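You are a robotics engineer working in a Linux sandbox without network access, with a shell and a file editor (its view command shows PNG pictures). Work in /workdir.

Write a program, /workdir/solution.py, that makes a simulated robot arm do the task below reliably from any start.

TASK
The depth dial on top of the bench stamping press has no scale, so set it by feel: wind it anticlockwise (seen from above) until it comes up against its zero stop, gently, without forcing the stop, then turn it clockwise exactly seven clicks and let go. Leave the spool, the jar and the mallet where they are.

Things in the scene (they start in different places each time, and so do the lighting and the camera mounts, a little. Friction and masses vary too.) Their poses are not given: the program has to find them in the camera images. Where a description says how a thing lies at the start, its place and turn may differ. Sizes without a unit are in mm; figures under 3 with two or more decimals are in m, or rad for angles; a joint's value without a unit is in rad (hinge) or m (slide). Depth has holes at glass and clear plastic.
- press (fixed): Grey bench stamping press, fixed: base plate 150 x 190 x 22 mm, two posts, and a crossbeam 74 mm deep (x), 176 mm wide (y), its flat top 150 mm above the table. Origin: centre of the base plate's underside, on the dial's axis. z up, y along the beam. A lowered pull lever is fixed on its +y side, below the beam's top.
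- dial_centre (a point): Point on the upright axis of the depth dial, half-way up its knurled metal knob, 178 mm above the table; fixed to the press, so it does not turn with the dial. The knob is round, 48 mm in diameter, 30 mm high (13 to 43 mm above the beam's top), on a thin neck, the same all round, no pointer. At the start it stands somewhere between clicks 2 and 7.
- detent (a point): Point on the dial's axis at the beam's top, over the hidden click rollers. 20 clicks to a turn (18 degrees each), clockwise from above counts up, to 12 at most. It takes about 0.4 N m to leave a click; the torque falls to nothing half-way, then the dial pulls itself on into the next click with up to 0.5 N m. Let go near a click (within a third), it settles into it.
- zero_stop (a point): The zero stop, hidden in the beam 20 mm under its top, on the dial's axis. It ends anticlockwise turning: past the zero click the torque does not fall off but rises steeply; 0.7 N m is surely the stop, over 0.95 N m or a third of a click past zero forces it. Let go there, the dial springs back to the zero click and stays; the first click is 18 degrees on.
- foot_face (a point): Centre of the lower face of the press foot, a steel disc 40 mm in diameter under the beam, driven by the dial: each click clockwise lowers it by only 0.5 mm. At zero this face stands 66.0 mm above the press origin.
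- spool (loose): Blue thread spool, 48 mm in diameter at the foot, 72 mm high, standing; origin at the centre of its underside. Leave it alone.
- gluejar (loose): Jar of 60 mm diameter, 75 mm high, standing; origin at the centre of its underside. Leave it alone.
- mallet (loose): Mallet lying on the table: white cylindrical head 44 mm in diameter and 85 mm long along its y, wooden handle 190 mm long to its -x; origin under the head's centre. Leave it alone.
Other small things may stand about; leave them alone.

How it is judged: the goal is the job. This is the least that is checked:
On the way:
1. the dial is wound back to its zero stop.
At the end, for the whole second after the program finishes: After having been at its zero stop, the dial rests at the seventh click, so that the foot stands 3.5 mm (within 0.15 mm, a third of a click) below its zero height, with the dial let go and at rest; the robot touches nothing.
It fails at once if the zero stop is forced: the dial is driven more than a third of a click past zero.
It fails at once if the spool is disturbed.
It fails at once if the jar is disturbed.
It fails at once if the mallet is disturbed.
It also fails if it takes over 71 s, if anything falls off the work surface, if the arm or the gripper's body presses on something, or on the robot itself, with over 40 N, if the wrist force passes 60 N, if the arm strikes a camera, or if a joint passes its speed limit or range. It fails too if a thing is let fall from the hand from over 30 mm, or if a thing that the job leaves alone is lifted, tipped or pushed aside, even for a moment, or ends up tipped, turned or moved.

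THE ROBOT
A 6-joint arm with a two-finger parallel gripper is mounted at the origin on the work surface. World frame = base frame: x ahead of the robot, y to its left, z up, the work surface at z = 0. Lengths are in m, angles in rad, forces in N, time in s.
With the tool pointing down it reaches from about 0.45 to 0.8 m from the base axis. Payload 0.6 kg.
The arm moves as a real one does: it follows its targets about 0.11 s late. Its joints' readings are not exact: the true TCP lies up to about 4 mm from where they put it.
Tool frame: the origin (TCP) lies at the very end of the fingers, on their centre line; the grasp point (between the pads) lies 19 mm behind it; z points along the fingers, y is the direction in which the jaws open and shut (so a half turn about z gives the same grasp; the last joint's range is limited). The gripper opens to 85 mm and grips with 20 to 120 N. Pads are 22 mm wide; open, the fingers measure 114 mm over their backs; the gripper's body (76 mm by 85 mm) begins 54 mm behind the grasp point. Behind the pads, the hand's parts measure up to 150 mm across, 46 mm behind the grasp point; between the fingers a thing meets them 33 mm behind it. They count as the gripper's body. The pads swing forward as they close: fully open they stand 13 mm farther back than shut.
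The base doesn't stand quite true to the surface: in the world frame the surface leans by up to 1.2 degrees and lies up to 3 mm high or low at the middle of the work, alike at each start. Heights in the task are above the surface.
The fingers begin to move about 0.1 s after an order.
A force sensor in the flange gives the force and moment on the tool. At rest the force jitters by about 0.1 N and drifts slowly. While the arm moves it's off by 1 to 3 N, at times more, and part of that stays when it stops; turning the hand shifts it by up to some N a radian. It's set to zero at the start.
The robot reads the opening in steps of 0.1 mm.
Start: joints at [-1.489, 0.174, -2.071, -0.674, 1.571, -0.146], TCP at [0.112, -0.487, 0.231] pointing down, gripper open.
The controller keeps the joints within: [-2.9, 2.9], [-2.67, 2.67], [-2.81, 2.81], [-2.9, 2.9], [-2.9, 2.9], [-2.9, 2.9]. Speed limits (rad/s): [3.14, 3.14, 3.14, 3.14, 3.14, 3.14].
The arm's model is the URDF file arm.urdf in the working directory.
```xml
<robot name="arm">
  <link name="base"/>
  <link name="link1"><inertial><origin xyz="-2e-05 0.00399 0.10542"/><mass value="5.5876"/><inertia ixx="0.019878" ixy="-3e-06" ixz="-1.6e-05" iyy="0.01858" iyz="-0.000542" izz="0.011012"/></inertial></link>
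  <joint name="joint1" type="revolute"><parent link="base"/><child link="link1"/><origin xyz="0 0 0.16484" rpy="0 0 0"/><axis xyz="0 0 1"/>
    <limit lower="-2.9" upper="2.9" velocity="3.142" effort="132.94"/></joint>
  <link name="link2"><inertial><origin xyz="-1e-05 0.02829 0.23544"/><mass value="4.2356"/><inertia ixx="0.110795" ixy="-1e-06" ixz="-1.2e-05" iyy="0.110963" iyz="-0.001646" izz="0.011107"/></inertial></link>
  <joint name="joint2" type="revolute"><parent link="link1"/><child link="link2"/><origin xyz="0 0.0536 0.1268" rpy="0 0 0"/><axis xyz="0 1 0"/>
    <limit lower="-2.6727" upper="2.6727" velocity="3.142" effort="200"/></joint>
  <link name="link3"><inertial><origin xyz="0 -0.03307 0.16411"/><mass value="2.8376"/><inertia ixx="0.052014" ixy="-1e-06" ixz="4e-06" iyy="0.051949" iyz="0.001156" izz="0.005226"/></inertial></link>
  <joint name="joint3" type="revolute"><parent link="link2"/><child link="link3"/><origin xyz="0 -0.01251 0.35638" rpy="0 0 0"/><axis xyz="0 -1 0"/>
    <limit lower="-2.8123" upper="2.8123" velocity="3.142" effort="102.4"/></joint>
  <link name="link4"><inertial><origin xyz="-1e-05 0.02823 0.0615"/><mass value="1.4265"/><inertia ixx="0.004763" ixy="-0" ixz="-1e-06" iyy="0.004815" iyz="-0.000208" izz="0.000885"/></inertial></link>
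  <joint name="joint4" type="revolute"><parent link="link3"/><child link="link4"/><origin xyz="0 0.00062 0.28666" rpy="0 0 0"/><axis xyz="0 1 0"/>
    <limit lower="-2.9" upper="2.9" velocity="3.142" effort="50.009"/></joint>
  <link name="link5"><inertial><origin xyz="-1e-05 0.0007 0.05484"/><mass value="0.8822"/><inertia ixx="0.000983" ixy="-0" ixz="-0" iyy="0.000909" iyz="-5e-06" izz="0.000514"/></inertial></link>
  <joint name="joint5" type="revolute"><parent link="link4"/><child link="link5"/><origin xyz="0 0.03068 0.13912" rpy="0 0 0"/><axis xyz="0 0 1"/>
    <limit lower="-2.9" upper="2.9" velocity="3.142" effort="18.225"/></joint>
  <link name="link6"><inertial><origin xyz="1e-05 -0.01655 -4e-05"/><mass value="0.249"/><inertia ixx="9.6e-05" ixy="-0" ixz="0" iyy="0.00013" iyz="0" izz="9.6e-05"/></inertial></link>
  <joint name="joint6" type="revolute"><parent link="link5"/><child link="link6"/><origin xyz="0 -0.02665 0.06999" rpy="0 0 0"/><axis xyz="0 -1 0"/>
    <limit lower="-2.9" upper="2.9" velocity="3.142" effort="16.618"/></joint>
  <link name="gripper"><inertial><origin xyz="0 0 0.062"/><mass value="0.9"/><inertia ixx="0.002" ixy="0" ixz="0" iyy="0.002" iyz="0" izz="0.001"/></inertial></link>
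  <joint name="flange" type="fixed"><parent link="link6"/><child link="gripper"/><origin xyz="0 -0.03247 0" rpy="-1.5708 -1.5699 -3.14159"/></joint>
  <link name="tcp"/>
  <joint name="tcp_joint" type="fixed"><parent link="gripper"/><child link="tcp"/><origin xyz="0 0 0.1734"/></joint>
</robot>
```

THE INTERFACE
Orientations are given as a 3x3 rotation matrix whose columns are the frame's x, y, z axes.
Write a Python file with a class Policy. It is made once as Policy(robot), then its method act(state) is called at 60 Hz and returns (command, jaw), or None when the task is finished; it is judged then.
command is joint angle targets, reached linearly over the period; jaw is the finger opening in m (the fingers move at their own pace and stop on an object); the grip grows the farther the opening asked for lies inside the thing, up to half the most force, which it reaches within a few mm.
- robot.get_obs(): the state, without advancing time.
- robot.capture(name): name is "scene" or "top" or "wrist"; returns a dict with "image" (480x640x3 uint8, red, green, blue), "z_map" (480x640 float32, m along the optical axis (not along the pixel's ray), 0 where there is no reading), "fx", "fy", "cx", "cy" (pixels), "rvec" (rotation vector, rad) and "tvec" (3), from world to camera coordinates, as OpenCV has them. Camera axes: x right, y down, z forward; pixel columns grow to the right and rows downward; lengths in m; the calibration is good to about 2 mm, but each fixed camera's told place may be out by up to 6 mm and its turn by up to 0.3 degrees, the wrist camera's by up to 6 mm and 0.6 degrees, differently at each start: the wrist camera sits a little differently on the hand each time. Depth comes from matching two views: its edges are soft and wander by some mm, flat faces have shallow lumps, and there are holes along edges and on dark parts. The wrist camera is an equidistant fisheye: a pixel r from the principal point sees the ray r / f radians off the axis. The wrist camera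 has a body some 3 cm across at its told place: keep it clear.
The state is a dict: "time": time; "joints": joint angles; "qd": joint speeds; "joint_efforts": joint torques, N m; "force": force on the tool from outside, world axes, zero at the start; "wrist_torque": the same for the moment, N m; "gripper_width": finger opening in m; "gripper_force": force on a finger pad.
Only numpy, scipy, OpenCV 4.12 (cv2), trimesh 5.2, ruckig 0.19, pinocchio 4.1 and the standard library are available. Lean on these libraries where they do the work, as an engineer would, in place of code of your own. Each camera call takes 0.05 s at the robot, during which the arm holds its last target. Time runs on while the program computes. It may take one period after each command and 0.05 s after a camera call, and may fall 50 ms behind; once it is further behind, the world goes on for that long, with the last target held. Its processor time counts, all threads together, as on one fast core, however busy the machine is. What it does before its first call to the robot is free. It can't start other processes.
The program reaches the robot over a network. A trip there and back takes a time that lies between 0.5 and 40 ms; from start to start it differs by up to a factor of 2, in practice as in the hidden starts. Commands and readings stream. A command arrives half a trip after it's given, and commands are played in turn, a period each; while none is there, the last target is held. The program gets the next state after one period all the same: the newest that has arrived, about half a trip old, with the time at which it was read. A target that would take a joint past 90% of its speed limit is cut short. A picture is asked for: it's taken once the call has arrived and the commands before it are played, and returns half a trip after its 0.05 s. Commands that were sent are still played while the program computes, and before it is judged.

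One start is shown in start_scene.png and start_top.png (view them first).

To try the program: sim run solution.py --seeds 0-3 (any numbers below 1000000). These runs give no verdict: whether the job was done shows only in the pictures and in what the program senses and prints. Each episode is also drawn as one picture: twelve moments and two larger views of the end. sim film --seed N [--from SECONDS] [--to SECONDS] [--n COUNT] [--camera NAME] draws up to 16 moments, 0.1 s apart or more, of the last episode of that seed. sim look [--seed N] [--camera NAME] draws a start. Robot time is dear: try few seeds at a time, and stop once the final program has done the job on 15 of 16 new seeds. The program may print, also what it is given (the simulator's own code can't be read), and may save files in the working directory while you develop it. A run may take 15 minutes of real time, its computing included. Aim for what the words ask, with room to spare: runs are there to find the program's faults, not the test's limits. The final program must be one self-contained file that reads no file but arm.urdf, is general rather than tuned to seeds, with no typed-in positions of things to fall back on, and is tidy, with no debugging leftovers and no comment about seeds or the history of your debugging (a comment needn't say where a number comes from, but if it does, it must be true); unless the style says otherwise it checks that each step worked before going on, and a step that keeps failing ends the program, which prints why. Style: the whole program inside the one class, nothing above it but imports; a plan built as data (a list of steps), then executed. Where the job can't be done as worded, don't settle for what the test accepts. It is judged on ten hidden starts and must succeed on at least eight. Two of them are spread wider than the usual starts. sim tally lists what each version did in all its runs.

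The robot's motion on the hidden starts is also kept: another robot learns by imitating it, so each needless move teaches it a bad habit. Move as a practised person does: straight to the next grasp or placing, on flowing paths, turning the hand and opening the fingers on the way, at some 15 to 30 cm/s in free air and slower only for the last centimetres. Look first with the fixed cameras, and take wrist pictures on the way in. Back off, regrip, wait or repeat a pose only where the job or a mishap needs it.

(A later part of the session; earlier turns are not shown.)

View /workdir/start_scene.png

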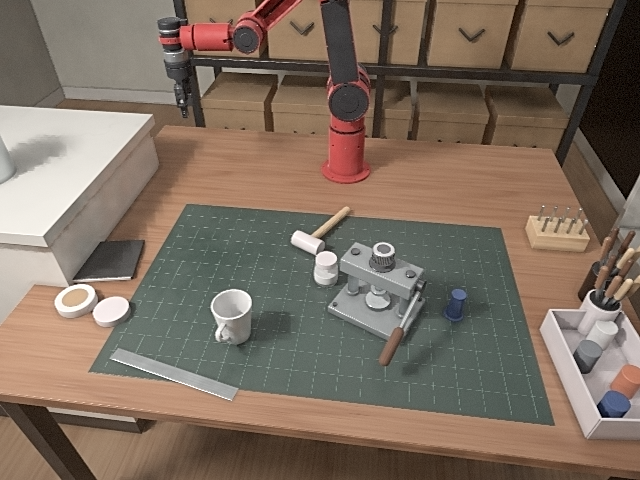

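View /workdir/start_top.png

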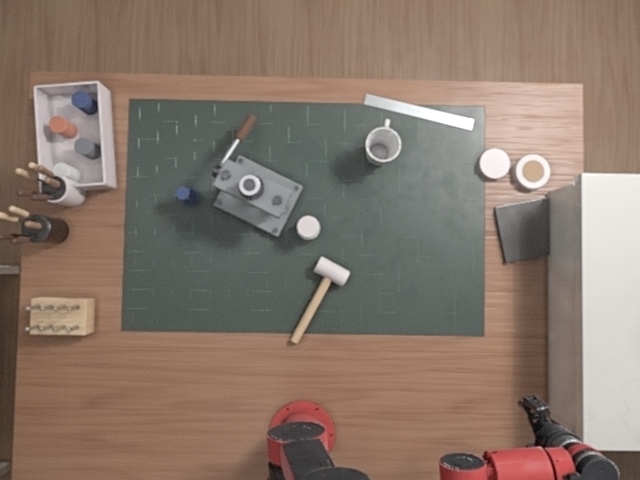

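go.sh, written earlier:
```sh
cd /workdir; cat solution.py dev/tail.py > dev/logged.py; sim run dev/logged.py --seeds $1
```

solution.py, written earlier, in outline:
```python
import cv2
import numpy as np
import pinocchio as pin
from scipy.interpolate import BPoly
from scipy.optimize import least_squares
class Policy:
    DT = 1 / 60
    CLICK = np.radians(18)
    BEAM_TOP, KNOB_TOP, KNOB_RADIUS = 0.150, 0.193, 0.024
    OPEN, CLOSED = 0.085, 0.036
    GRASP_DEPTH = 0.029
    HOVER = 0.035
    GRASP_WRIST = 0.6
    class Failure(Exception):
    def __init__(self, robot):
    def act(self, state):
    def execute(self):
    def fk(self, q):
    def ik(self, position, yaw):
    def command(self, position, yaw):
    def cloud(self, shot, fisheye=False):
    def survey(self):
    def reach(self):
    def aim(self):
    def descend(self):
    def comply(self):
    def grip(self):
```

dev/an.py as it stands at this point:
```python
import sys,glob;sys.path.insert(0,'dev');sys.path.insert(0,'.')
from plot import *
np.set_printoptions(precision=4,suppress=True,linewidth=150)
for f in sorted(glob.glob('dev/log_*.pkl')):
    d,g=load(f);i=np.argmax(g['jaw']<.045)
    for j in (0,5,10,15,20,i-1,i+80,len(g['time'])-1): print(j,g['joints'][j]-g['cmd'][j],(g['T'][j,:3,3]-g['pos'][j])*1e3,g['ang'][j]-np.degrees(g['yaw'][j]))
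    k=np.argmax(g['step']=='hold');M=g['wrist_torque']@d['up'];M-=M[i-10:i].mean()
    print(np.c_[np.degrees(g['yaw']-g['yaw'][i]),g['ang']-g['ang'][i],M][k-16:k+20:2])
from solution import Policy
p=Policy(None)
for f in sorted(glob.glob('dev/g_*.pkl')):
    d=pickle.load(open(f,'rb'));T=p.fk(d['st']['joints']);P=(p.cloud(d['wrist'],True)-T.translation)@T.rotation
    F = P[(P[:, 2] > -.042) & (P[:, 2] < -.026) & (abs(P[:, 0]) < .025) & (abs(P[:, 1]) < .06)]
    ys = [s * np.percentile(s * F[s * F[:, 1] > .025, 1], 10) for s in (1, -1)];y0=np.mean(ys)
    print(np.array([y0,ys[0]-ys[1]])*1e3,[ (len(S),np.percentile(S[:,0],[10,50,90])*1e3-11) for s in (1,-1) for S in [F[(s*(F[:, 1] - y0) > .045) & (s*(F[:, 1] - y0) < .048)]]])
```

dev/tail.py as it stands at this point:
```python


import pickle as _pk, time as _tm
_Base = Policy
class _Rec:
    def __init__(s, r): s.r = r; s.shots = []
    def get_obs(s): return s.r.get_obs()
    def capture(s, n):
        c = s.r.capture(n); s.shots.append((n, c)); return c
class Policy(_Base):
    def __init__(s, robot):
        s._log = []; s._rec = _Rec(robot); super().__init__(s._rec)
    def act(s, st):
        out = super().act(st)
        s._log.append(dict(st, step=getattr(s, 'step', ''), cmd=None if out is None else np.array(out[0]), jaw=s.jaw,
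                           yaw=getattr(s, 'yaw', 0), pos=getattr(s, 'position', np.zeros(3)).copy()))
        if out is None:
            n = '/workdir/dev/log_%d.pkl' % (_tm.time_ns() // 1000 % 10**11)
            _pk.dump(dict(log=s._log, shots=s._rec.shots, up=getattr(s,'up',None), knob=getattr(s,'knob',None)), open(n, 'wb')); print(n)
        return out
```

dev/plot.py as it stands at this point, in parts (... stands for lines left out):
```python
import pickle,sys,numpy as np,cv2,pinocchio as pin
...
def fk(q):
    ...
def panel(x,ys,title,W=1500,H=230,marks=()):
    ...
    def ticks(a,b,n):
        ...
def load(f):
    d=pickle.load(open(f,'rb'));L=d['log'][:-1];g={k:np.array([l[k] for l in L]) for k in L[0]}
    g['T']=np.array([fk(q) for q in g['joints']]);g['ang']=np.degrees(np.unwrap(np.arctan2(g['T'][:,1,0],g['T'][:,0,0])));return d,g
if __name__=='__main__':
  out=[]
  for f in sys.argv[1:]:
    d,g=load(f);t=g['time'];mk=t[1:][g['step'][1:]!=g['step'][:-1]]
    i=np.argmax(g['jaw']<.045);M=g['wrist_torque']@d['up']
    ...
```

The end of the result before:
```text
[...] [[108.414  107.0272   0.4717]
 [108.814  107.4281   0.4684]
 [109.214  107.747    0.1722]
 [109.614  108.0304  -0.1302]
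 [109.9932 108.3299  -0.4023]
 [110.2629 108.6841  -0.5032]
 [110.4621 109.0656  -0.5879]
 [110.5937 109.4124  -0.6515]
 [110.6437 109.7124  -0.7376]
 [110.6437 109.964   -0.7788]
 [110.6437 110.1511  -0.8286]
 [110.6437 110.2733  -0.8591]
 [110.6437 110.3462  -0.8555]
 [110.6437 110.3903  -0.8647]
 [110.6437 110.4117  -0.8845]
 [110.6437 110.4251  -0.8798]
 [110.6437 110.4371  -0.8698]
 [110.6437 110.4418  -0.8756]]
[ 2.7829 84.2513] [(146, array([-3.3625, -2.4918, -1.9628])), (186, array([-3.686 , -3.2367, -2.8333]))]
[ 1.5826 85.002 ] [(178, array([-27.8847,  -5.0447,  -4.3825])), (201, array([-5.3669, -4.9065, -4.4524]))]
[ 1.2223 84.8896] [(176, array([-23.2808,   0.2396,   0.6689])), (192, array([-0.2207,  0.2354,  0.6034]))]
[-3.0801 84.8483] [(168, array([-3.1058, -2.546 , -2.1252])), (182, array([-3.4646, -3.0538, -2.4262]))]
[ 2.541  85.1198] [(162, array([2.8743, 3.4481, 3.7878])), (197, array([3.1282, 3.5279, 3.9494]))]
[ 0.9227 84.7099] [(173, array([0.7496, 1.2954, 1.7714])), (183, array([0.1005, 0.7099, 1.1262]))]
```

```bash
cd /workdir; cat > solution.py <<'E'
import cv2
import numpy as np
import pinocchio as pin
import ruckig
from scipy.interpolate import BPoly


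class Policy:
    """Sets the press's depth dial by feel: back to the zero stop, then seven clicks on.

    A hand pose is (x, y, z, lean about x, lean about y, yaw), with the fingers pointing down.
    Each step of the plan is a generator of commands, and raises Failure if it did not work.
    """

    DT = 1 / 60
    TRIES = 3

    # The press (m, rad, N m)
    BEAM_TOP = 0.150
    KNOB_TOP = 0.193
    KNOB_RADIUS = 0.024
    CLICK = np.radians(18)
    STOP_TORQUE = 0.68          # the arm's lag carries this on to about 0.7
    PULL_TORQUE = 0.15          # the dial is surely pulling itself into a click

    # The hand (m, rad, N)
    OPEN, AJAR, SHUT = 0.085, 0.066, 0.036
    PAD_WIDTH = 0.022
    HOVER = 0.040               # TCP above the knob's top for the wrist picture
    GRASP_DEPTH = 0.028         # TCP below the knob's top when gripping
    GRASP_WRIST = 0.6           # last joint when gripping: leaves room to turn both ways
    BUMP_FORCE = 15.0
    JAM_FORCE = 35.0

    # Turning the dial (rad/s, rad/s^2)
    TURN_SPEED = np.radians(50)
    FEEL_SPEED = np.radians(6)
    CREEP_SPEED = np.radians(1.2)
    TURN_ACCEL = np.radians(250)

    class Failure(Exception):
        """A step did not work."""

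    def __init__(self, robot):
        self.robot = robot
        self.model = pin.buildModelFromUrdf("arm.urdf")
        self.data = self.model.createData()
        self.tcp = self.model.getFrameId("tcp")
        self.state = self.q = self.pose = None
        self.jaw = self.OPEN

        # (name, action, arguments, steps that clear up after a failure, step to go on from)
        let_go = [self.release, self.withdraw]
        self.plan = [
            ("survey", self.survey, (), [], "survey"),
            ("calibrate", self.calibrate_wrist_camera, (), [], "calibrate"),
            ("reach", self.reach, (), [self.withdraw], "reach"),
            ("sight", self.sight_knob, (), [], "sight"),
            ("lower", self.lower, (), let_go, "reach"),
            ("grip", self.grip, (), let_go, "reach"),
            ("zero", self.wind_to_stop, (), let_go, "reach"),
            ("count", self.turn_clicks, (7,), let_go, "reach"),
            ("release", self.release, (), [], "release"),
            ("withdraw", self.withdraw, (), [], "release"),
        ]
        self.commands = self.execute()

    def act(self, state):
        self.state = state
        if self.q is None:
            self.q = np.array(state["joints"], float)
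            self.pose = self.pose_of(self.q)
        return next(self.commands, None)

    def execute(self):
        names = [step[0] for step in self.plan]
        failures = dict.fromkeys(names, 0)
        index = 0
        while index < len(self.plan):
            self.step, action, arguments, clear_up, resume = self.plan[index]
            try:
                yield from action(*arguments)
                index += 1
            except self.Failure as why:
                print(f"{self.step} failed: {why}")
                failures[self.step] += 1
                try:
                    for remedy in clear_up:
                        yield from remedy()
                except self.Failure as worse:
                    print(f"Giving up, cannot get clear: {worse}")
                    return
                if failures[self.step] == self.TRIES:
                    print(f"Giving up, {self.step} failed {self.TRIES} times: {why}")
                    return
                index = names.index(resume)
        print("Dial set and let go.")

    # ------------------------------------------------------------------ steps

    def survey(self):
        """Find the table's lean and the top of the knob with the fixed cameras."""
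        slopes, knobs = [], []
        for camera in ("top", "scene"):
            points = self.cloud(self.robot.capture(camera))
            plane = self.table_plane(points)
            slopes.append(plane[:2])
            knob = self.find_knob(points, plane)
            if knob is not None:
                knobs.append(knob)
        if not knobs:
            raise self.Failure("the fixed cameras show no knob on a beam")
        if np.linalg.norm(knobs[0] - knobs[-1]) > 0.04:
            knobs = knobs[:1]
        self.knob = np.mean(knobs, axis=0)
        self.up = np.append(-np.mean(slopes, axis=0), 1)
        self.up /= np.linalg.norm(self.up)
        yield self.hold()

    def calibrate_wrist_camera(self):
        """Measure how far the wrist camera is from its told place, by where it sees the pads."""
        shot = self.robot.capture("wrist")
        hand = self.forward(self.robot.get_obs()["joints"])
        points = self.cloud(shot, fisheye=True).reshape(-1, 3)
        x, y, z = ((points - hand.translation) @ hand.rotation).T
        pads = (abs(x) < 0.025) & (abs(y) < 0.06) & (abs(z + 0.034) < 0.008)
        x, y = x[pads], y[pads]
        if min(np.sum(y > 0.025), np.sum(y < -0.025)) < 50:
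            raise self.Failure("the wrist camera does not see both pads")
        faces = [side * np.percentile(side * y[side * y > 0.025], 10) for side in (1, -1)]
        middle = np.mean(faces)
        flanks = abs(abs(y - middle) - (self.OPEN / 2 + 0.004)) < 0.0015
        if abs(faces[0] - faces[1] - self.OPEN) > 0.005 or flanks.sum() < 20:
            raise self.Failure("the pads do not look as they should")
        self.camera_error = np.array([np.median(x[flanks]) - self.PAD_WIDTH / 2, middle, 0])
        yield self.hold()

    def reach(self):
        """Swing round the base in one low arc that ends coming down over the knob."""
        swing = np.arctan2(self.knob[1], self.knob[0]) - np.arctan2(self.pose[1], self.pose[0])
        yaw = self.pose[5] + swing - (self.GRASP_WRIST - self.q[5])
        waypoints = [self.pose, self.over_knob(self.HOVER, yaw)]
        if np.linalg.norm(self.knob[:2] - self.pose[:2]) > 0.05:
            waypoints[1:1] = [self.pose + [0, 0, 0.01, 0, 0, 0],
                              self.over_knob(self.HOVER + 0.03, yaw),
                              self.over_knob(self.HOVER + 0.03, yaw)]
        yield from self.glide(waypoints, speed=0.28, end_speed=0.05)

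    def sight_knob(self):
        """Find the centre of the knob's top face with the wrist camera."""
        points = self.cloud(self.robot.capture("wrist"), fisheye=True).reshape(-1, 3)
        points -= self.forward(self.q).rotation @ self.camera_error
        offset = points - self.knob
        points = points[(np.hypot(offset[:, 0], offset[:, 1]) < 0.05) & (abs(offset[:, 2]) < 0.016)]
        if len(points) < 500:
            raise self.Failure("the wrist camera does not see the knob")
        level = points @ self.up
        face = points[abs(level - np.percentile(level, 60)) < 0.003]
        outline = cv2.moments(cv2.convexHull(face[:, :2].astype(np.float32)))
        radius = np.sqrt(outline["m00"] / np.pi)
        if abs(radius - self.KNOB_RADIUS) > 0.004:
            raise self.Failure(f"the thing under the hand is {2000 * radius:.0f} mm across")
        self.knob = np.array([outline["m10"] / outline["m00"], outline["m01"] / outline["m00"],
                              (np.median(face[:, 2]) + self.knob[2]) / 2])
        yield from ()

    def lower(self):
        """Come down round the knob, centring above it and narrowing the fingers on the way."""
        self.jaw = self.AJAR
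        heights = (0.02, 0.01, 0.0, -self.GRASP_DEPTH)
        waypoints = [self.pose, self.pose - [0, 0, 0.01, 0, 0, 0]]
        waypoints += [self.over_knob(height, self.pose[5]) for height in heights]
        yield from self.glide(waypoints, speed=0.12, start_speed=0.05)

    def grip(self):
        """Close on the knob; the force sensor is zeroed while the fingers are still free."""
        free = []
        for _ in range(12):
            self.jaw -= 0.05 * self.DT
            yield self.hold()
            free.append([self.state["force"], self.state["wrist_torque"]])
        self.force_zero, self.torque_zero = np.mean(free[4:], axis=0)
        for _ in range(90):
            self.jaw = max(self.SHUT, self.jaw - 0.05 * self.DT)
            yield self.comply()
            if self.jaw == self.SHUT and self.holding():
                return
        raise self.Failure(f"no firm grip, opening {1000 * self.state['gripper_width']:.0f} mm")

    def wind_to_stop(self):
        """Turn anticlockwise, easing into each click until the torque is felt to fall off."""
        self.start_turn(+1)
        ahead = self.angle      # the click being approached, which may be the zero click
        clicks, peak = 0, 0.0
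        while self.load < self.STOP_TORQUE:
            if self.clicks > clicks:
                ahead, clicks, peak = self.last_click, self.clicks, 0.0
            peak = max(peak, self.load)
            if self.angle - ahead > np.radians(1.5) and self.load < peak - 0.05:
                ahead, peak = ahead + self.CLICK, 0.0
            run = max(ahead - np.radians(1) - self.pose[5], 0)
            speed = min(self.TURN_SPEED, np.sqrt(self.FEEL_SPEED ** 2 + 2 * self.TURN_ACCEL * run))
            if self.load > 0.48:
                speed = np.interp(self.load, [0.48, 0.6], [self.FEEL_SPEED, self.CREEP_SPEED])
            yield from self.turn(speed)
        if abs(self.angle - self.last_click) > self.CLICK / 3:
            raise self.Failure("the dial jammed between two clicks")
        print(f"Zero stop felt after {self.clicks} clicks.")

    def turn_clicks(self, count):
        """Turn clockwise from the stop, counting the clicks as they are felt."""
        goal = self.last_click - count * self.CLICK
        self.start_turn(-1)
        self.pulling, self.clicks = True, -1    # the stop pushes the dial into click number zero
        resting = 0
        while resting < 10:
            if 0 <= self.clicks < count:
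                felt_goal = self.last_click - (count - self.clicks) * self.CLICK
                if abs(felt_goal - goal) > self.CLICK / 3:
                    raise self.Failure(f"click {self.clicks} came out of step with the hand")
                goal = felt_goal
            run = max(self.pose[5] - goal, 0)
            resting += run < 1e-4
            speed = min(self.TURN_SPEED, np.sqrt(self.TURN_ACCEL * run), run / self.DT)
            yield from self.turn(speed)
        reached = self.clicks + self.pulling
        if reached != count or abs(self.angle - goal) > self.CLICK / 6:
            raise self.Failure(f"felt {reached} clicks instead of {count}")
        print(f"Turned {reached} clicks clockwise.")

    def release(self):
        self.jaw = self.OPEN
        for _ in range(60):
            yield self.hold()
            if self.state["gripper_width"] > 2 * self.KNOB_RADIUS + 0.012:
                return
        raise self.Failure("the fingers do not open")

    def withdraw(self):
        """Lift the open hand straight up, clear of the knob."""
        above = self.pose.copy()
        above[:3] += max(self.HOVER - (self.pose[:3] - self.knob) @ self.up, 0.01) * self.up
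        yield from self.glide([self.pose, above], speed=0.15, guarded=False)
        if self.state["gripper_force"] > 2:
            raise self.Failure("the fingers still touch something")

    # ---------------------------------------------------------------- feeling

    def holding(self):
        return (abs(self.state["gripper_width"] - 2 * self.KNOB_RADIUS) < 0.005
                and self.state["gripper_force"] > 35)

    def comply(self, turn=0.0):
        """Give way to side loads, so that the hand stays on the dial's axis as it turns."""
        force = self.state["force"] - self.force_zero
        size = np.linalg.norm(force)
        if size > self.JAM_FORCE:
            raise self.Failure(f"the knob pushes on the hand with {size:.0f} N")
        slack, mobility = 3.0, 1.5e-4   # N, m/s per N
        shift = force * (1 - slack / max(size, slack)) * mobility * self.DT
        return self.command(self.pose + [*shift, 0, 0, turn])

    def start_turn(self, direction):
        self.direction, self.speed = direction, 0.0
        self.clicks, self.pulling = 0, False
        self.angle, self.load = self.sense()
        self.last_click = self.angle

    def sense(self):
        """The hand's measured yaw, and the torque with which the dial resists the turn."""
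        lag = self.pose_of(self.state["joints"])[5] - self.pose[5]
        torque = (self.state["wrist_torque"] - self.torque_zero) @ self.up
        return self.pose[5] + (lag + np.pi) % (2 * np.pi) - np.pi, -self.direction * torque

    def turn(self, speed):
        """Turn for one period. A click is where the dial's pull changes to resistance."""
        self.speed = min(speed, self.speed + self.TURN_ACCEL * self.DT)
        yield self.comply(self.direction * self.speed * self.DT)
        if not self.holding():
            raise self.Failure("lost the grip on the knob")
        angle, load = self.sense()
        if load < -self.PULL_TORQUE:
            self.pulling = True
        elif self.pulling and load > 0:
            self.last_click = np.interp(0, [self.load, load], [self.angle, angle])
            self.clicks += 1
            self.pulling = False
        self.angle, self.load = angle, load

    # ----------------------------------------------------------------- moving

    def over_knob(self, height, yaw):
        return np.array([*(self.knob + height * self.up), -self.up[1], self.up[0], yaw])

    def glide(self, waypoints, speed, start_speed=0.0, end_speed=0.0, guarded=True):
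        """Follow the Bezier curve of these poses, drawn in polar coordinates round the base."""
        control = np.array(waypoints)
        control[:, :2] = np.c_[np.hypot(control[:, 0], control[:, 1]),
                               np.arctan2(control[:, 1], control[:, 0])]
        path = BPoly(control[:, None], [0, 1])(np.linspace(0, 1, 400))
        path[:, :2] = path[:, :1] * np.c_[np.cos(path[:, 1]), np.sin(path[:, 1])]
        strides = np.diff(path, axis=0)
        strides = np.maximum(np.linalg.norm(strides[:, :3], axis=1), 0.15 * abs(strides[:, 5]))
        along = np.append(0, np.cumsum(strides))

        limits, timing = ruckig.InputParameter(1), ruckig.Trajectory(1)
        limits.current_position, limits.target_position = [0.0], [along[-1]]
        limits.current_velocity, limits.target_velocity = [start_speed], [end_speed]
        limits.max_velocity, limits.max_acceleration, limits.max_jerk = [speed], [0.5], [3.0]
        ruckig.Ruckig(1).calculate(limits, timing)

        force = self.state["force"]
        for time in np.arange(self.DT, timing.duration + self.DT, self.DT):
            if guarded and np.linalg.norm(self.state["force"] - force) > self.BUMP_FORCE:
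                raise self.Failure("the hand bumped into something")
            distance = timing.at_time(min(time, timing.duration))[0][0]
            yield self.command(np.array([np.interp(distance, along, part) for part in path.T]))

    def hold(self):
        return self.q, self.jaw

    def command(self, pose):
        """Joint targets for a hand pose, by Newton's method from the last targets."""
        rotation = pin.exp3(np.array([pose[3], pose[4], 0])) @ pin.rpy.rpyToMatrix(np.pi, 0, pose[5])
        goal, q = pin.SE3(rotation, pose[:3]), self.q.copy()
        for _ in range(10):
            error = pin.log6(self.forward(q).actInv(goal)).vector
            if np.linalg.norm(error) < 1e-6:
                break
            q += np.linalg.solve(pin.computeFrameJacobian(self.model, self.data, q, self.tcp), error)
        if np.linalg.norm(error) > 1e-4 or abs(q - self.q).max() > 2.5 * self.DT:
            raise self.Failure("the pose is out of reach")
        if np.any(abs(q) > self.model.upperPositionLimit - 0.03):
            raise self.Failure("a joint has come to the end of its range")
        self.q, self.pose = q, pose
        return self.hold()

    def forward(self, q):
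        pin.framesForwardKinematics(self.model, self.data, np.asarray(q, float))
        return self.data.oMf[self.tcp].copy()

    def pose_of(self, q):
        hand = self.forward(q)
        lean = pin.Quaternion.FromTwoVectors(np.array([0.0, 0, -1]), hand.rotation[:, 2]).matrix()
        level = lean.T @ hand.rotation
        return np.array([*hand.translation, *pin.log3(lean)[:2], np.arctan2(level[1, 0], level[0, 0])])

    # ----------------------------------------------------------------- seeing

    @staticmethod
    def cloud(shot, fisheye=False):
        """World point of each pixel, NaN where there is no depth."""
        depth = np.where(shot["z_map"] > 0, shot["z_map"], np.nan)
        x, y = np.meshgrid((np.arange(depth.shape[1]) - shot["cx"]) / shot["fx"],
                           (np.arange(depth.shape[0]) - shot["cy"]) / shot["fy"])
        spread = depth
        if fisheye:
            angle = np.hypot(x, y) + 1e-9
            spread = depth * np.tan(angle) / angle
        rotation = cv2.Rodrigues(np.asarray(shot["rvec"], float))[0]
        return (np.dstack([x * spread, y * spread, depth]) - np.ravel(shot["tvec"])) @ rotation

    def table_plane(self, points):
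        """Fit z = a x + b y + c to the work surface within the arm's reach."""
        points = points[::3, ::3].reshape(-1, 3)
        x, y, z = points.T
        points = points[(x > 0.2) & (np.hypot(x, y) < 0.9) & (abs(z) < 0.025)]
        if len(points) < 500:
            raise self.Failure("the work surface is not in view")
        for _ in range(5):
            terms = np.c_[points[:, :2], np.ones(len(points))]
            plane = np.linalg.lstsq(terms, points[:, 2], rcond=None)[0]
            residual = points[:, 2] - terms @ plane
            points = points[abs(residual) < 2.5 * residual.std()]
        return plane

    def find_knob(self, points, plane):
        """Centre of the round patch at the knob's height with the most beam about it, or None."""
        xy = points[..., :2]
        height = points[..., 2] - xy @ plane[:2] - plane[2]
        beam = xy[abs(height - self.BEAM_TOP) < 0.008]
        level = abs(height - self.KNOB_TOP) < 0.012
        _, labels, stats, _ = cv2.connectedComponentsWithStats(level.astype(np.uint8))
        best, best_support = None, 1.0
        for label, (u, v, wide, high, area) in enumerate(stats):
            if label == 0 or not 60 < area < 1500:
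                continue
            box = np.s_[v:v + high, u:u + wide]
            patch = xy[box][labels[box] == label]
            centre = np.median(patch, axis=0)
            radii = 2 * np.sqrt(np.linalg.eigvalsh(np.cov(patch.T)))
            support = np.sum(np.linalg.norm(beam - centre, axis=1) < 0.09) / area
            if np.all(abs(radii - self.KNOB_RADIUS) < 0.010) and support > best_support:
                best = np.append(centre, centre @ plane[:2] + plane[2] + self.KNOB_TOP)
                best_support = support
        return best
E
sed -i "s/yaw=getattr(s, 'yaw', 0), pos=getattr(s, 'position', np.zeros(3)).copy()/yaw=s.pose[5], pos=s.pose[:3].copy()/" dev/tail.py
sed -i "s/i=np.argmax(g\['jaw'\]<.045)/i=np.argmax(g['step']=='grip')+10/" dev/plot.py
cat > dev/off.py <<'E'
import sys,glob,pickle,time;sys.path.insert(0,'.')
import numpy as np
from solution import Policy
np.set_printoptions(precision=4,suppress=True,linewidth=150)
for f in sorted(glob.glob('dev/g_*.pkl')):
    d=pickle.load(open(f,'rb'))
    class R:
        capture=staticmethod(lambda n:d[n]); get_obs=staticmethod(lambda:d['st'])
    p=Policy(R);t=time.time();p.act(d['st']);p.act(d['st']);t=time.time()-t
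    print(round(t,3),p.knob,p.up,p.camera_error,[p.find_knob(P,p.table_plane(P)) for P in (p.cloud(d['top']),p.cloud(d['scene']))])
E
python dev/off.py && mkdir -p dev/old && mv dev/log_* dev/old && sh dev/go.sh 2-3 && python dev/plot.py dev/log_*
```

View /workdir/dev/a.png

```text
0.075 [ 0.5457 -0.1645  0.1945] [0.0072 0.0054 1.    ] [-0.003   0.0028  0.    ] [array([ 0.5447, -0.1645,  0.1919]), array([ 0.5466, -0.1645,  0.1971])]
0.061 [ 0.4495 -0.079   0.1913] [0.0036 0.0057 1.    ] [-0.0049  0.0016  0.    ] [array([ 0.45  , -0.0818,  0.1977]), array([ 0.4489, -0.0762,  0.1849])]
0.039 [ 0.4585 -0.1789  0.1963] [0.0035 0.011  0.9999] [0.0002 0.0012 0.    ] [array([ 0.4504, -0.1809,  0.2008]), array([ 0.4666, -0.1769,  0.1919])]
0.045 [0.4927 0.1993 0.1866] [0.0058 0.0053 1.    ] [-0.0028 -0.0031  0.    ] [array([0.4834, 0.2035, 0.1877]), array([0.5019, 0.195 , 0.1855])]
0.043 [ 0.6752 -0.0084  0.1905] [0.006  0.0092 0.9999] [0.0035 0.0025 0.    ] [array([ 0.6684, -0.0071,  0.1866]), array([ 0.682 , -0.0096,  0.1944])]
0.059 [0.6215 0.0652 0.1927] [0.0059 0.0073 1.    ] [0.001  0.0009 0.    ] [array([0.6176, 0.067 , 0.19  ]), array([0.6254, 0.0633, 0.1955])]
seed 2: ran (15.17 s)
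  peaks (forces smoothed over 0.04 s; joint_speed as a share of its limit): {'wrist_N': 9.62, 'joint_speed': 0.29}
  printed:
    Zero stop felt after 5 clicks.
    Turned 7 clicks clockwise.
    Dial set and let go.
    /workdir/dev/log_24997393391.pkl
seed 3: ran (12.07 s)
  peaks (forces smoothed over 0.04 s; joint_speed as a share of its limit): {'wrist_N': 14.38, 'joint_speed': 0.29}
  printed:
    Zero stop felt after 2 clicks.
    Turned 7 clicks clockwise.
    Dial set and let go.
    /workdir/dev/log_24993093215.pkl
seed 2 drawn, picture: /workdir/pics/film_10_2.png
seed 3 drawn, picture: /workdir/pics/film_10_3.png
2 run
```

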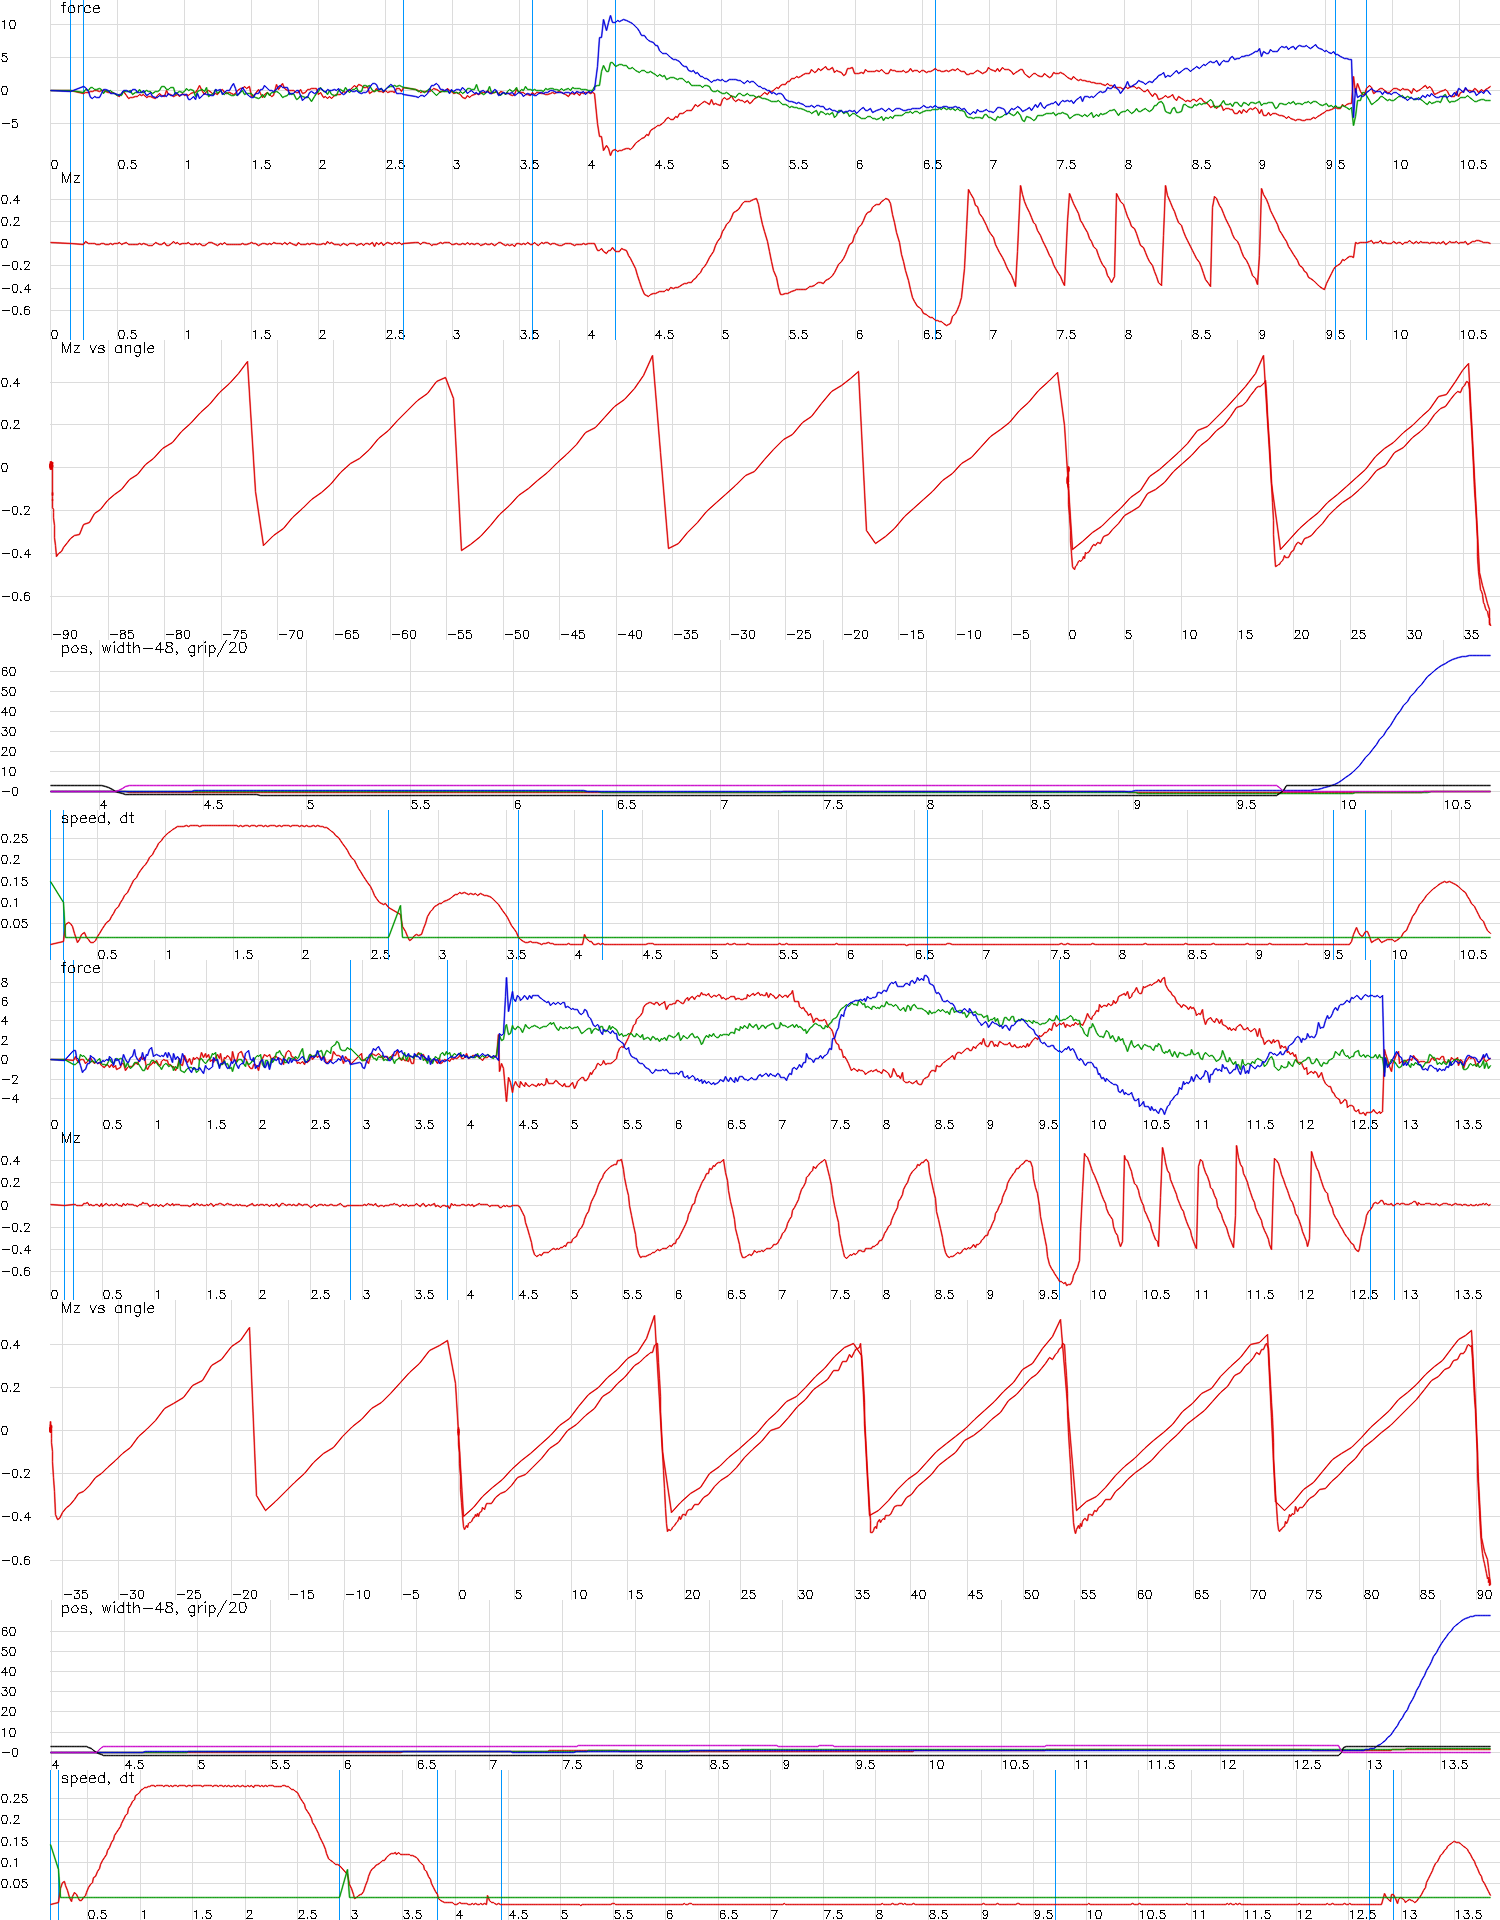

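```bash
cd /workdir; python - <<'E'
s=open('solution.py').read()
s=s.replace("""            if self.angle - ahead > np.radians(1.5) and self.load < peak - 0.05:
                ahead, peak = ahead + self.CLICK, 0.0
""","""            if self.angle - ahead > np.radians(1.5) and 0 < self.load < peak - 0.05:
                ahead, peak = ahead + self.CLICK, 0.0
            if self.angle - self.last_click > 1.5 * self.CLICK:
                raise self.Failure("the hand turns but feels no click")
""")
s=s.replace("""        goal = self.last_click - count * self.CLICK
        self.start_turn(-1)""","""        zero = self.last_click
        goal = zero - count * self.CLICK
        self.start_turn(-1)""")
s=s.replace("""        print(f"Turned {reached} clicks clockwise.")""","""        print(f"Turned {reached} clicks clockwise, {np.degrees(zero - self.angle):.1f} degrees.")""")
s=s.replace("""        print("Dial set and let go.")""","""        print(f"Dial set and let go; the most torque on it was {self.most_torque:.2f} N m.")""")
s=s.replace("""        self.jaw = self.OPEN

        # (name""","""        self.jaw = self.OPEN
        self.most_torque = 0.0

        # (name""")
s=s.replace("""        self.angle, self.load = angle, load
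""","""        self.angle, self.load = angle, load
        self.most_torque = max(self.most_torque, abs(load))
""")
s=s.replace("# the arm's lag carries this on to about 0.7","# the arm's lag carries this on to a little over 0.7")
open('solution.py','w').write(s)
E
cat solution.py dev/tail.py > dev/fault.py; cat >> dev/fault.py <<'E'
_L = Policy
class Policy(_L):
    n = 0; m = 0
    def sight_knob(s):
        yield from super().sight_knob()
        s.m += 1
        if s.m == 1: s.knob = s.knob + s.forward(s.q).rotation @ [0.005, 0.004, 0]
    def turn(s, v):
        yield from super().turn(v)
        if s.step == 'count' and s.clicks == 3 and s.pulling and not s.n:
            s.n = 1; raise s.Failure('injected')
E
mv dev/log_* dev/old; sim run dev/fault.py --seeds 4 && python dev/plot.py dev/log_*
```

View /workdir/dev/a.png

```text
seed 4: ran (25.32 s)
  peaks (forces smoothed over 0.04 s; joint_speed as a share of its limit): {'wrist_N': 17.8, 'joint_speed': 0.29}
  printed:
    Zero stop felt after 5 clicks.
    count failed: injected
    Zero stop felt after 4 clicks.
    Turned 7 clicks clockwise, 125.9 degrees.
    Dial set and let go; the most torque on it was 0.72 N m.
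    /workdir/dev/log_25063278485.pkl
seed 4 drawn, picture: /workdir/pics/film_11_4.png
1 run
```

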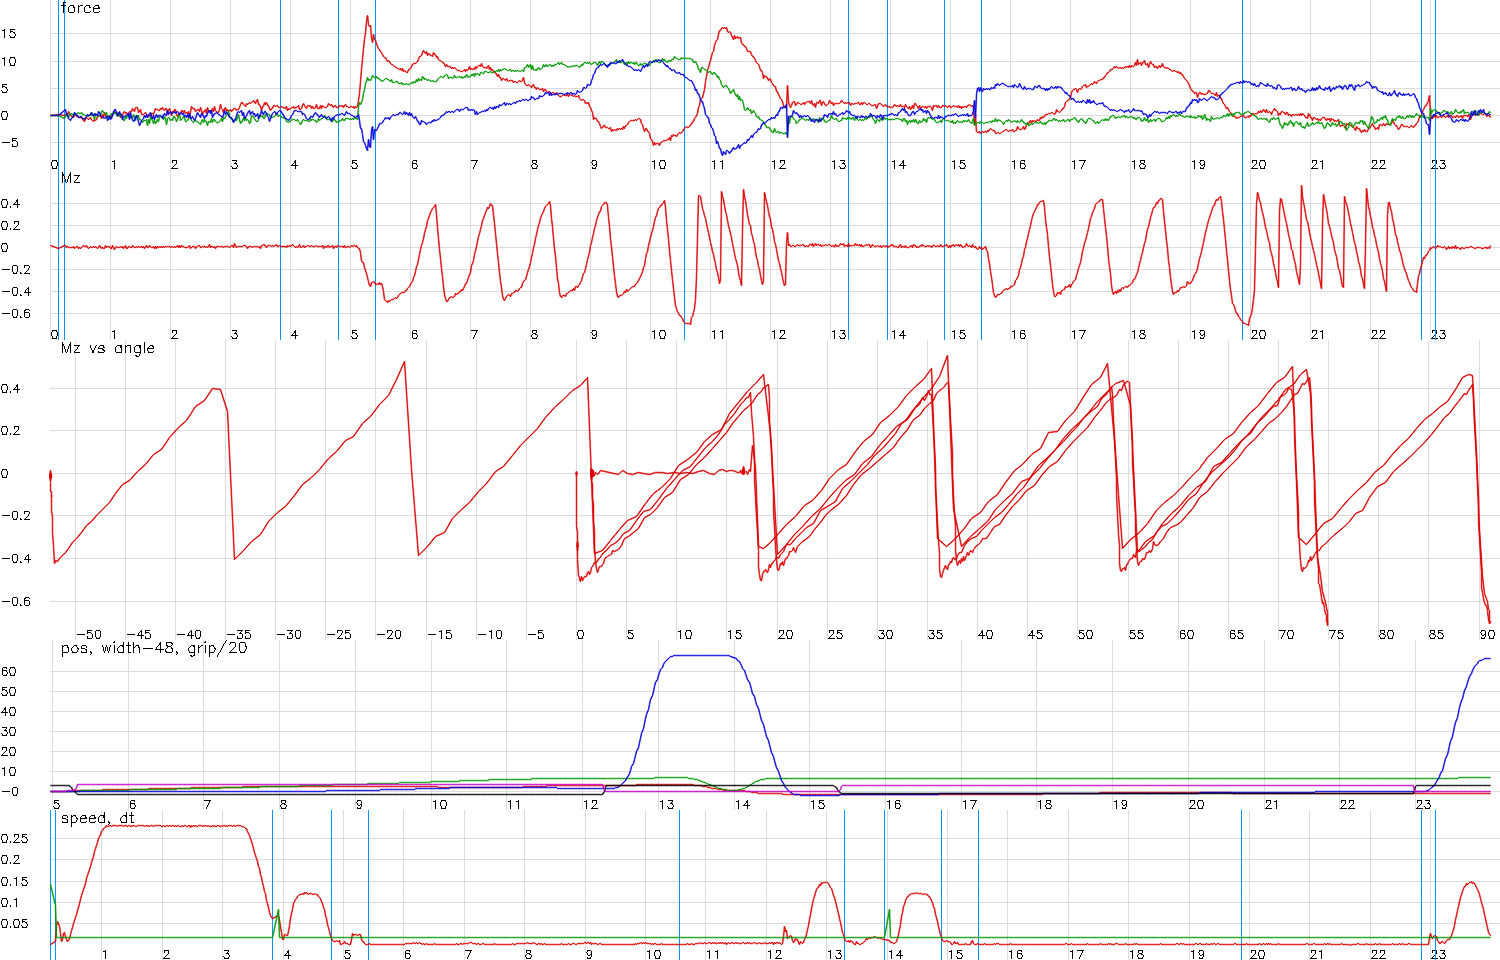

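```bash
cd /workdir; sim run solution.py --seeds 100-107
```

```text
seed 100: ran (16.72 s)
  peaks (forces smoothed over 0.04 s; joint_speed as a share of its limit): {'wrist_N': 8.8, 'joint_speed': 0.29}
  printed:
    Zero stop felt after 6 clicks.
    Turned 7 clicks clockwise, 125.8 degrees.
    Dial set and let go; the most torque on it was 0.72 N m.
seed 101: ran (13.62 s)
  peaks (forces smoothed over 0.04 s; joint_speed as a share of its limit): {'wrist_N': 8.19, 'joint_speed': 0.29}
  printed:
    Zero stop felt after 3 clicks.
    Turned 7 clicks clockwise, 125.7 degrees.
    Dial set and let go; the most torque on it was 0.75 N m.
seed 102: ran (16.24 s)
  peaks (forces smoothed over 0.04 s; joint_speed as a share of its limit): {'wrist_N': 6.97, 'joint_speed': 0.29}
  printed:
    Zero stop felt after 5 clicks.
    Turned 7 clicks clockwise, 125.9 degrees.
    Dial set and let go; the most torque on it was 0.75 N m.
seed 103: ran (16.36 s)
  peaks (forces smoothed over 0.04 s; joint_speed as a share of its limit): {'wrist_N': 8.93, 'joint_speed': 0.29}
  printed:
    Zero stop felt after 6 clicks.
    Turned 7 clicks clockwise, 125.8 degrees.
    Dial set and let go; the most torque on it was 0.73 N m.
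seed 104: ran (15.13 s)
  peaks (forces smoothed over 0.04 s; joint_speed as a share of its limit): {'wrist_N': 9.81, 'joint_speed': 0.29}
  printed:
    Zero stop felt after 4 clicks.
    Turned 7 clicks clockwise, 125.9 degrees.
    Dial set and let go; the most torque on it was 0.72 N m.
seed 105: ran (15.65 s)
  peaks (forces smoothed over 0.04 s; joint_speed as a share of its limit): {'wrist_N': 8.87, 'joint_speed': 0.29}
  printed:
    Zero stop felt after 4 clicks.
    Turned 7 clicks clockwise, 125.8 degrees.
    Dial set and let go; the most torque on it was 0.73 N m.
seed 106: ran (16.28 s)
  peaks (forces smoothed over 0.04 s; joint_speed as a share of its limit): {'wrist_N': 14.73, 'joint_speed': 0.29}
  printed:
    Zero stop felt after 6 clicks.
    Turned 7 clicks clockwise, 125.9 degrees.
    Dial set and let go; the most torque on it was 0.71 N m.
seed 107: ran (15.02 s)
  peaks (forces smoothed over 0.04 s; joint_speed as a share of its limit): {'wrist_N': 9.99, 'joint_speed': 0.29}
  printed:
    Zero stop felt after 4 clicks.
    Turned 7 clicks clockwise, 125.8 degrees.
    Dial set and let go; the most torque on it was 0.70 N m.
seed 100 drawn, picture: /workdir/pics/film_19_100.png
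seed 101 drawn, picture: /workdir/pics/film_19_101.png
seed 102 drawn, picture: /workdir/pics/film_19_102.png
seed 103 drawn, picture: /workdir/pics/film_19_103.png
seed 104 drawn, picture: /workdir/pics/film_19_104.png
seed 105 drawn, picture: /workdir/pics/film_19_105.png
seed 106 drawn, picture: /workdir/pics/film_19_106.png
seed 107 drawn, picture: /workdir/pics/film_19_107.png
8 run
```

```bash
cd /workdir; sim run solution.py --seeds 108-115 | grep -v drawn; sim film --seed 106 --from 2.6 --to 15 --n 16 --camera wrist
```

View /workdir/pics/film_19_106.png

```text
seed 108: ran (13.93 s)
  peaks (forces smoothed over 0.04 s; joint_speed as a share of its limit): {'wrist_N': 11.36, 'joint_speed': 0.29}
  printed:
    Zero stop felt after 3 clicks.
    Turned 7 clicks clockwise, 125.8 degrees.
    Dial set and let go; the most torque on it was 0.72 N m.
seed 109: ran (16.22 s)
  peaks (forces smoothed over 0.04 s; joint_speed as a share of its limit): {'wrist_N': 9.06, 'joint_speed': 0.29}
  printed:
    Zero stop felt after 5 clicks.
    Turned 7 clicks clockwise, 126.0 degrees.
    Dial set and let go; the most torque on it was 0.71 N m.
seed 110: ran (14.07 s)
  peaks (forces smoothed over 0.04 s; joint_speed as a share of its limit): {'wrist_N': 9.06, 'joint_speed': 0.29}
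  printed:
    Zero stop felt after 3 clicks.
    Turned 7 clicks clockwise, 125.8 degrees.
    Dial set and let go; the most torque on it was 0.72 N m.
seed 111: ran (15.61 s)
  peaks (forces smoothed over 0.04 s; joint_speed as a share of its limit): {'wrist_N': 8.84, 'joint_speed': 0.29}
  printed:
    Zero stop felt after 5 clicks.
    Turned 7 clicks clockwise, 125.8 degrees.
    Dial set and let go; the most torque on it was 0.73 N m.
seed 112: ran (12.95 s)
  peaks (forces smoothed over 0.04 s; joint_speed as a share of its limit): {'wrist_N': 8.46, 'joint_speed': 0.29}
  printed:
    Zero stop felt after 2 clicks.
    Turned 7 clicks clockwise, 125.7 degrees.
    Dial set and let go; the most torque on it was 0.73 N m.
seed 113: ran (15.02 s)
  peaks (forces smoothed over 0.04 s; joint_speed as a share of its limit): {'wrist_N': 8.87, 'joint_speed': 0.29}
  printed:
    Zero stop felt after 4 clicks.
    Turned 7 clicks clockwise, 125.7 degrees.
    Dial set and let go; the most torque on it was 0.78 N m.
seed 114: ran (15.52 s)
  peaks (forces smoothed over 0.04 s; joint_speed as a share of its limit): {'wrist_N': 12.16, 'joint_speed': 0.29}
  printed:
    Zero stop felt after 5 clicks.
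    Turned 7 clicks clockwise, 125.7 degrees.
    Dial set and let go; the most torque on it was 0.75 N m.
seed 115: ran (12.85 s)
  peaks (forces smoothed over 0.04 s; joint_speed as a share of its limit): {'wrist_N': 9.6, 'joint_speed': 0.29}
  printed:
    Zero stop felt after 2 clicks.
    Turned 7 clicks clockwise, 125.8 degrees.
    Dial set and let go; the most torque on it was 0.72 N m.
8 run
picture: /workdir/pics/part_0_106.png
```

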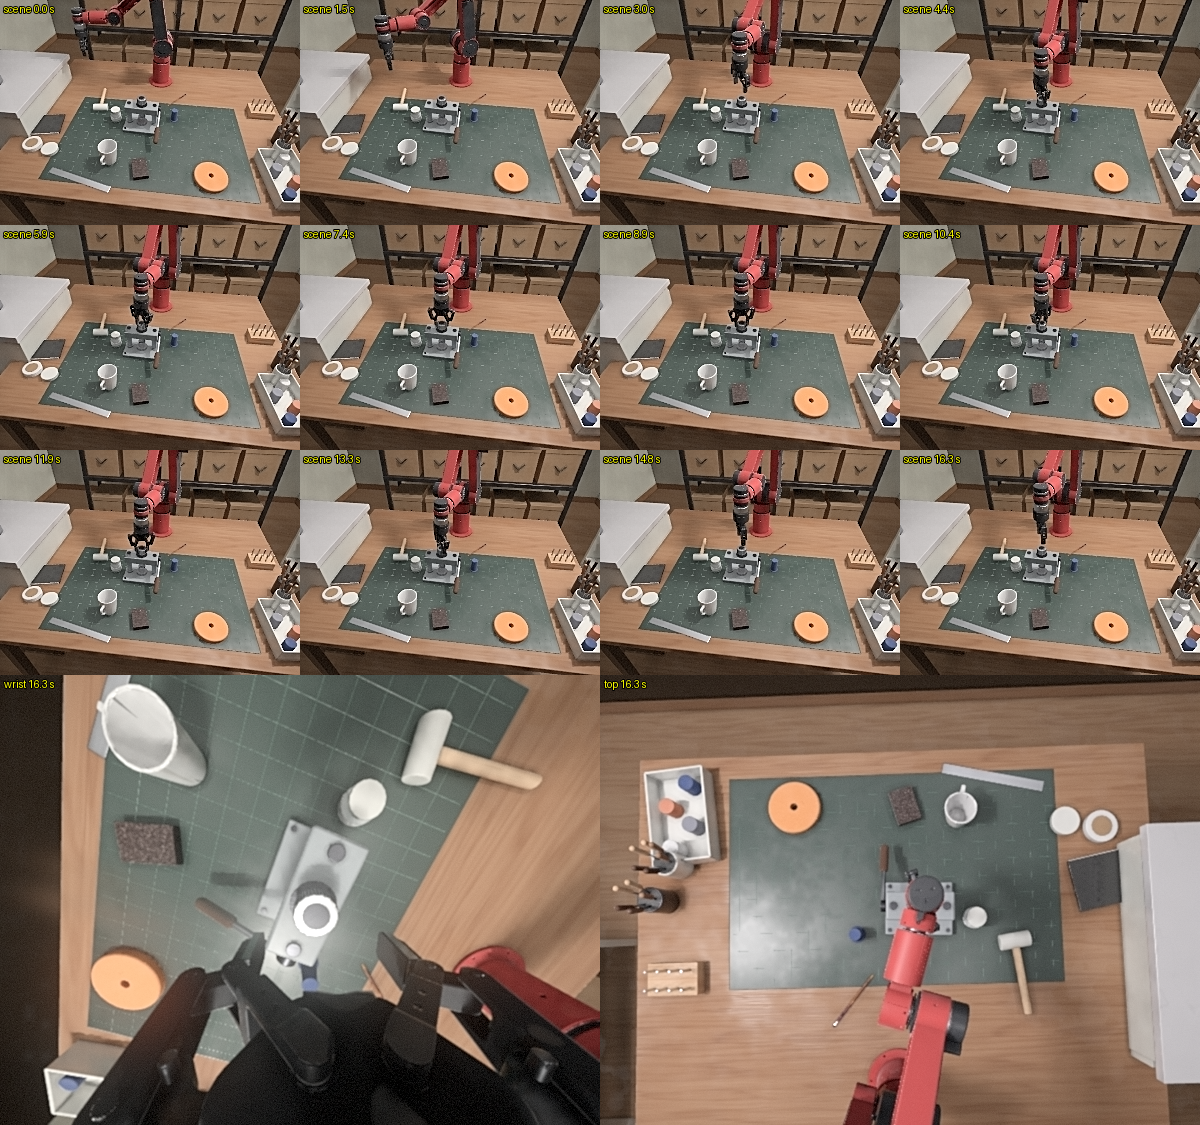

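View /workdir/pics/part_0_106.png

```bash
cd /workdir; sim tally; grep -n -i -E "seed|debug|pickle|open\(" solution.py
```

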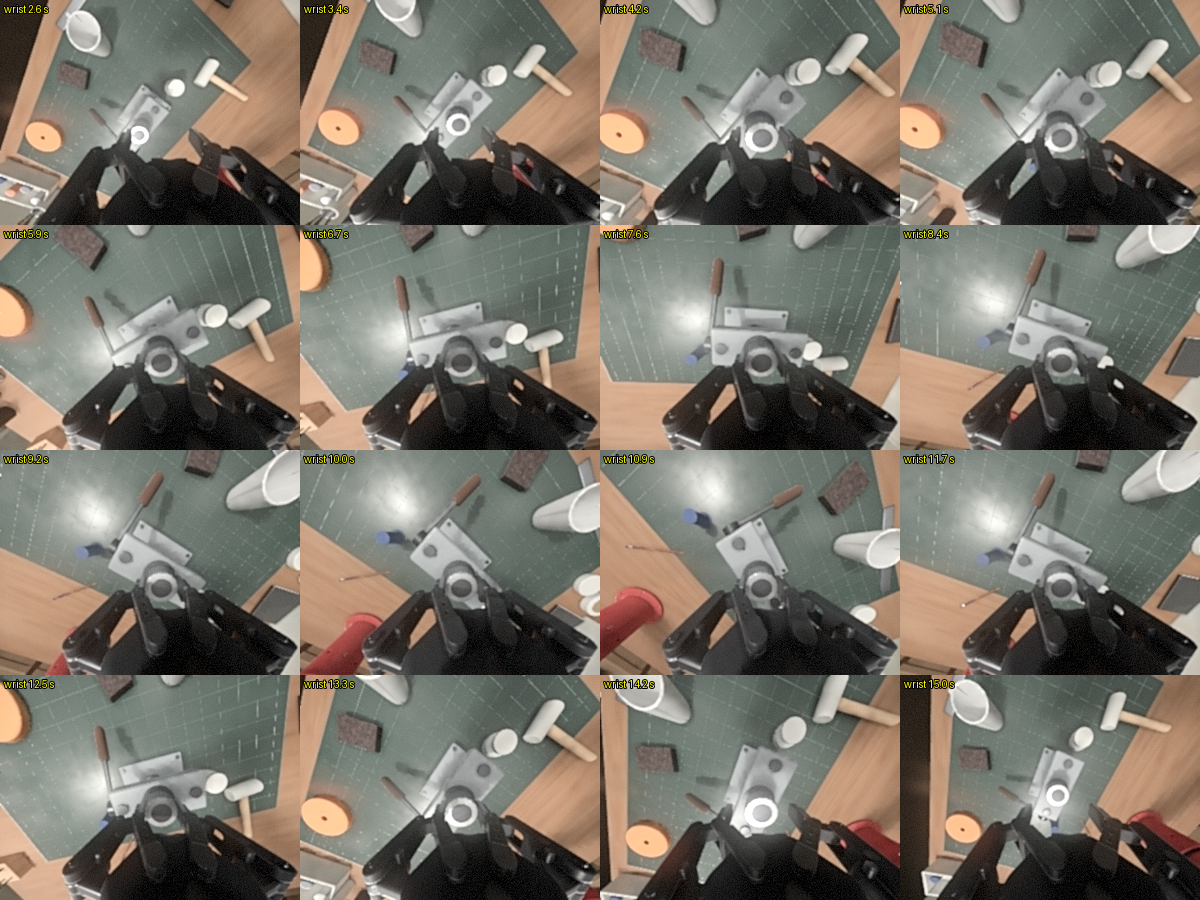

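```text
version 1, dev/grab.py: 6 runs, on seeds 0-5; peak wrist force 0 N, highest fall 0 mm, largest shift of a thing to be left alone 0 mm
version 2, dev/logged.py: 2 runs, on seeds 0-1; peak wrist force 13 N, highest fall 0 mm, largest shift of a thing to be left alone 0 mm
version 3, dev/logged.py: 2 runs, on seeds 2-3; peak wrist force 14 N, highest fall 0 mm, largest shift of a thing to be left alone 0 mm
version 4, dev/fault.py: 1 runs, on seeds 4; peak wrist force 18 N, highest fall 0 mm, largest shift of a thing to be left alone 0 mm
version 5, solution.py as it stands: 16 runs, on seeds 100-115; peak wrist force 15 N, highest fall 0 mm, largest shift of a thing to be left alone 0 mm
```

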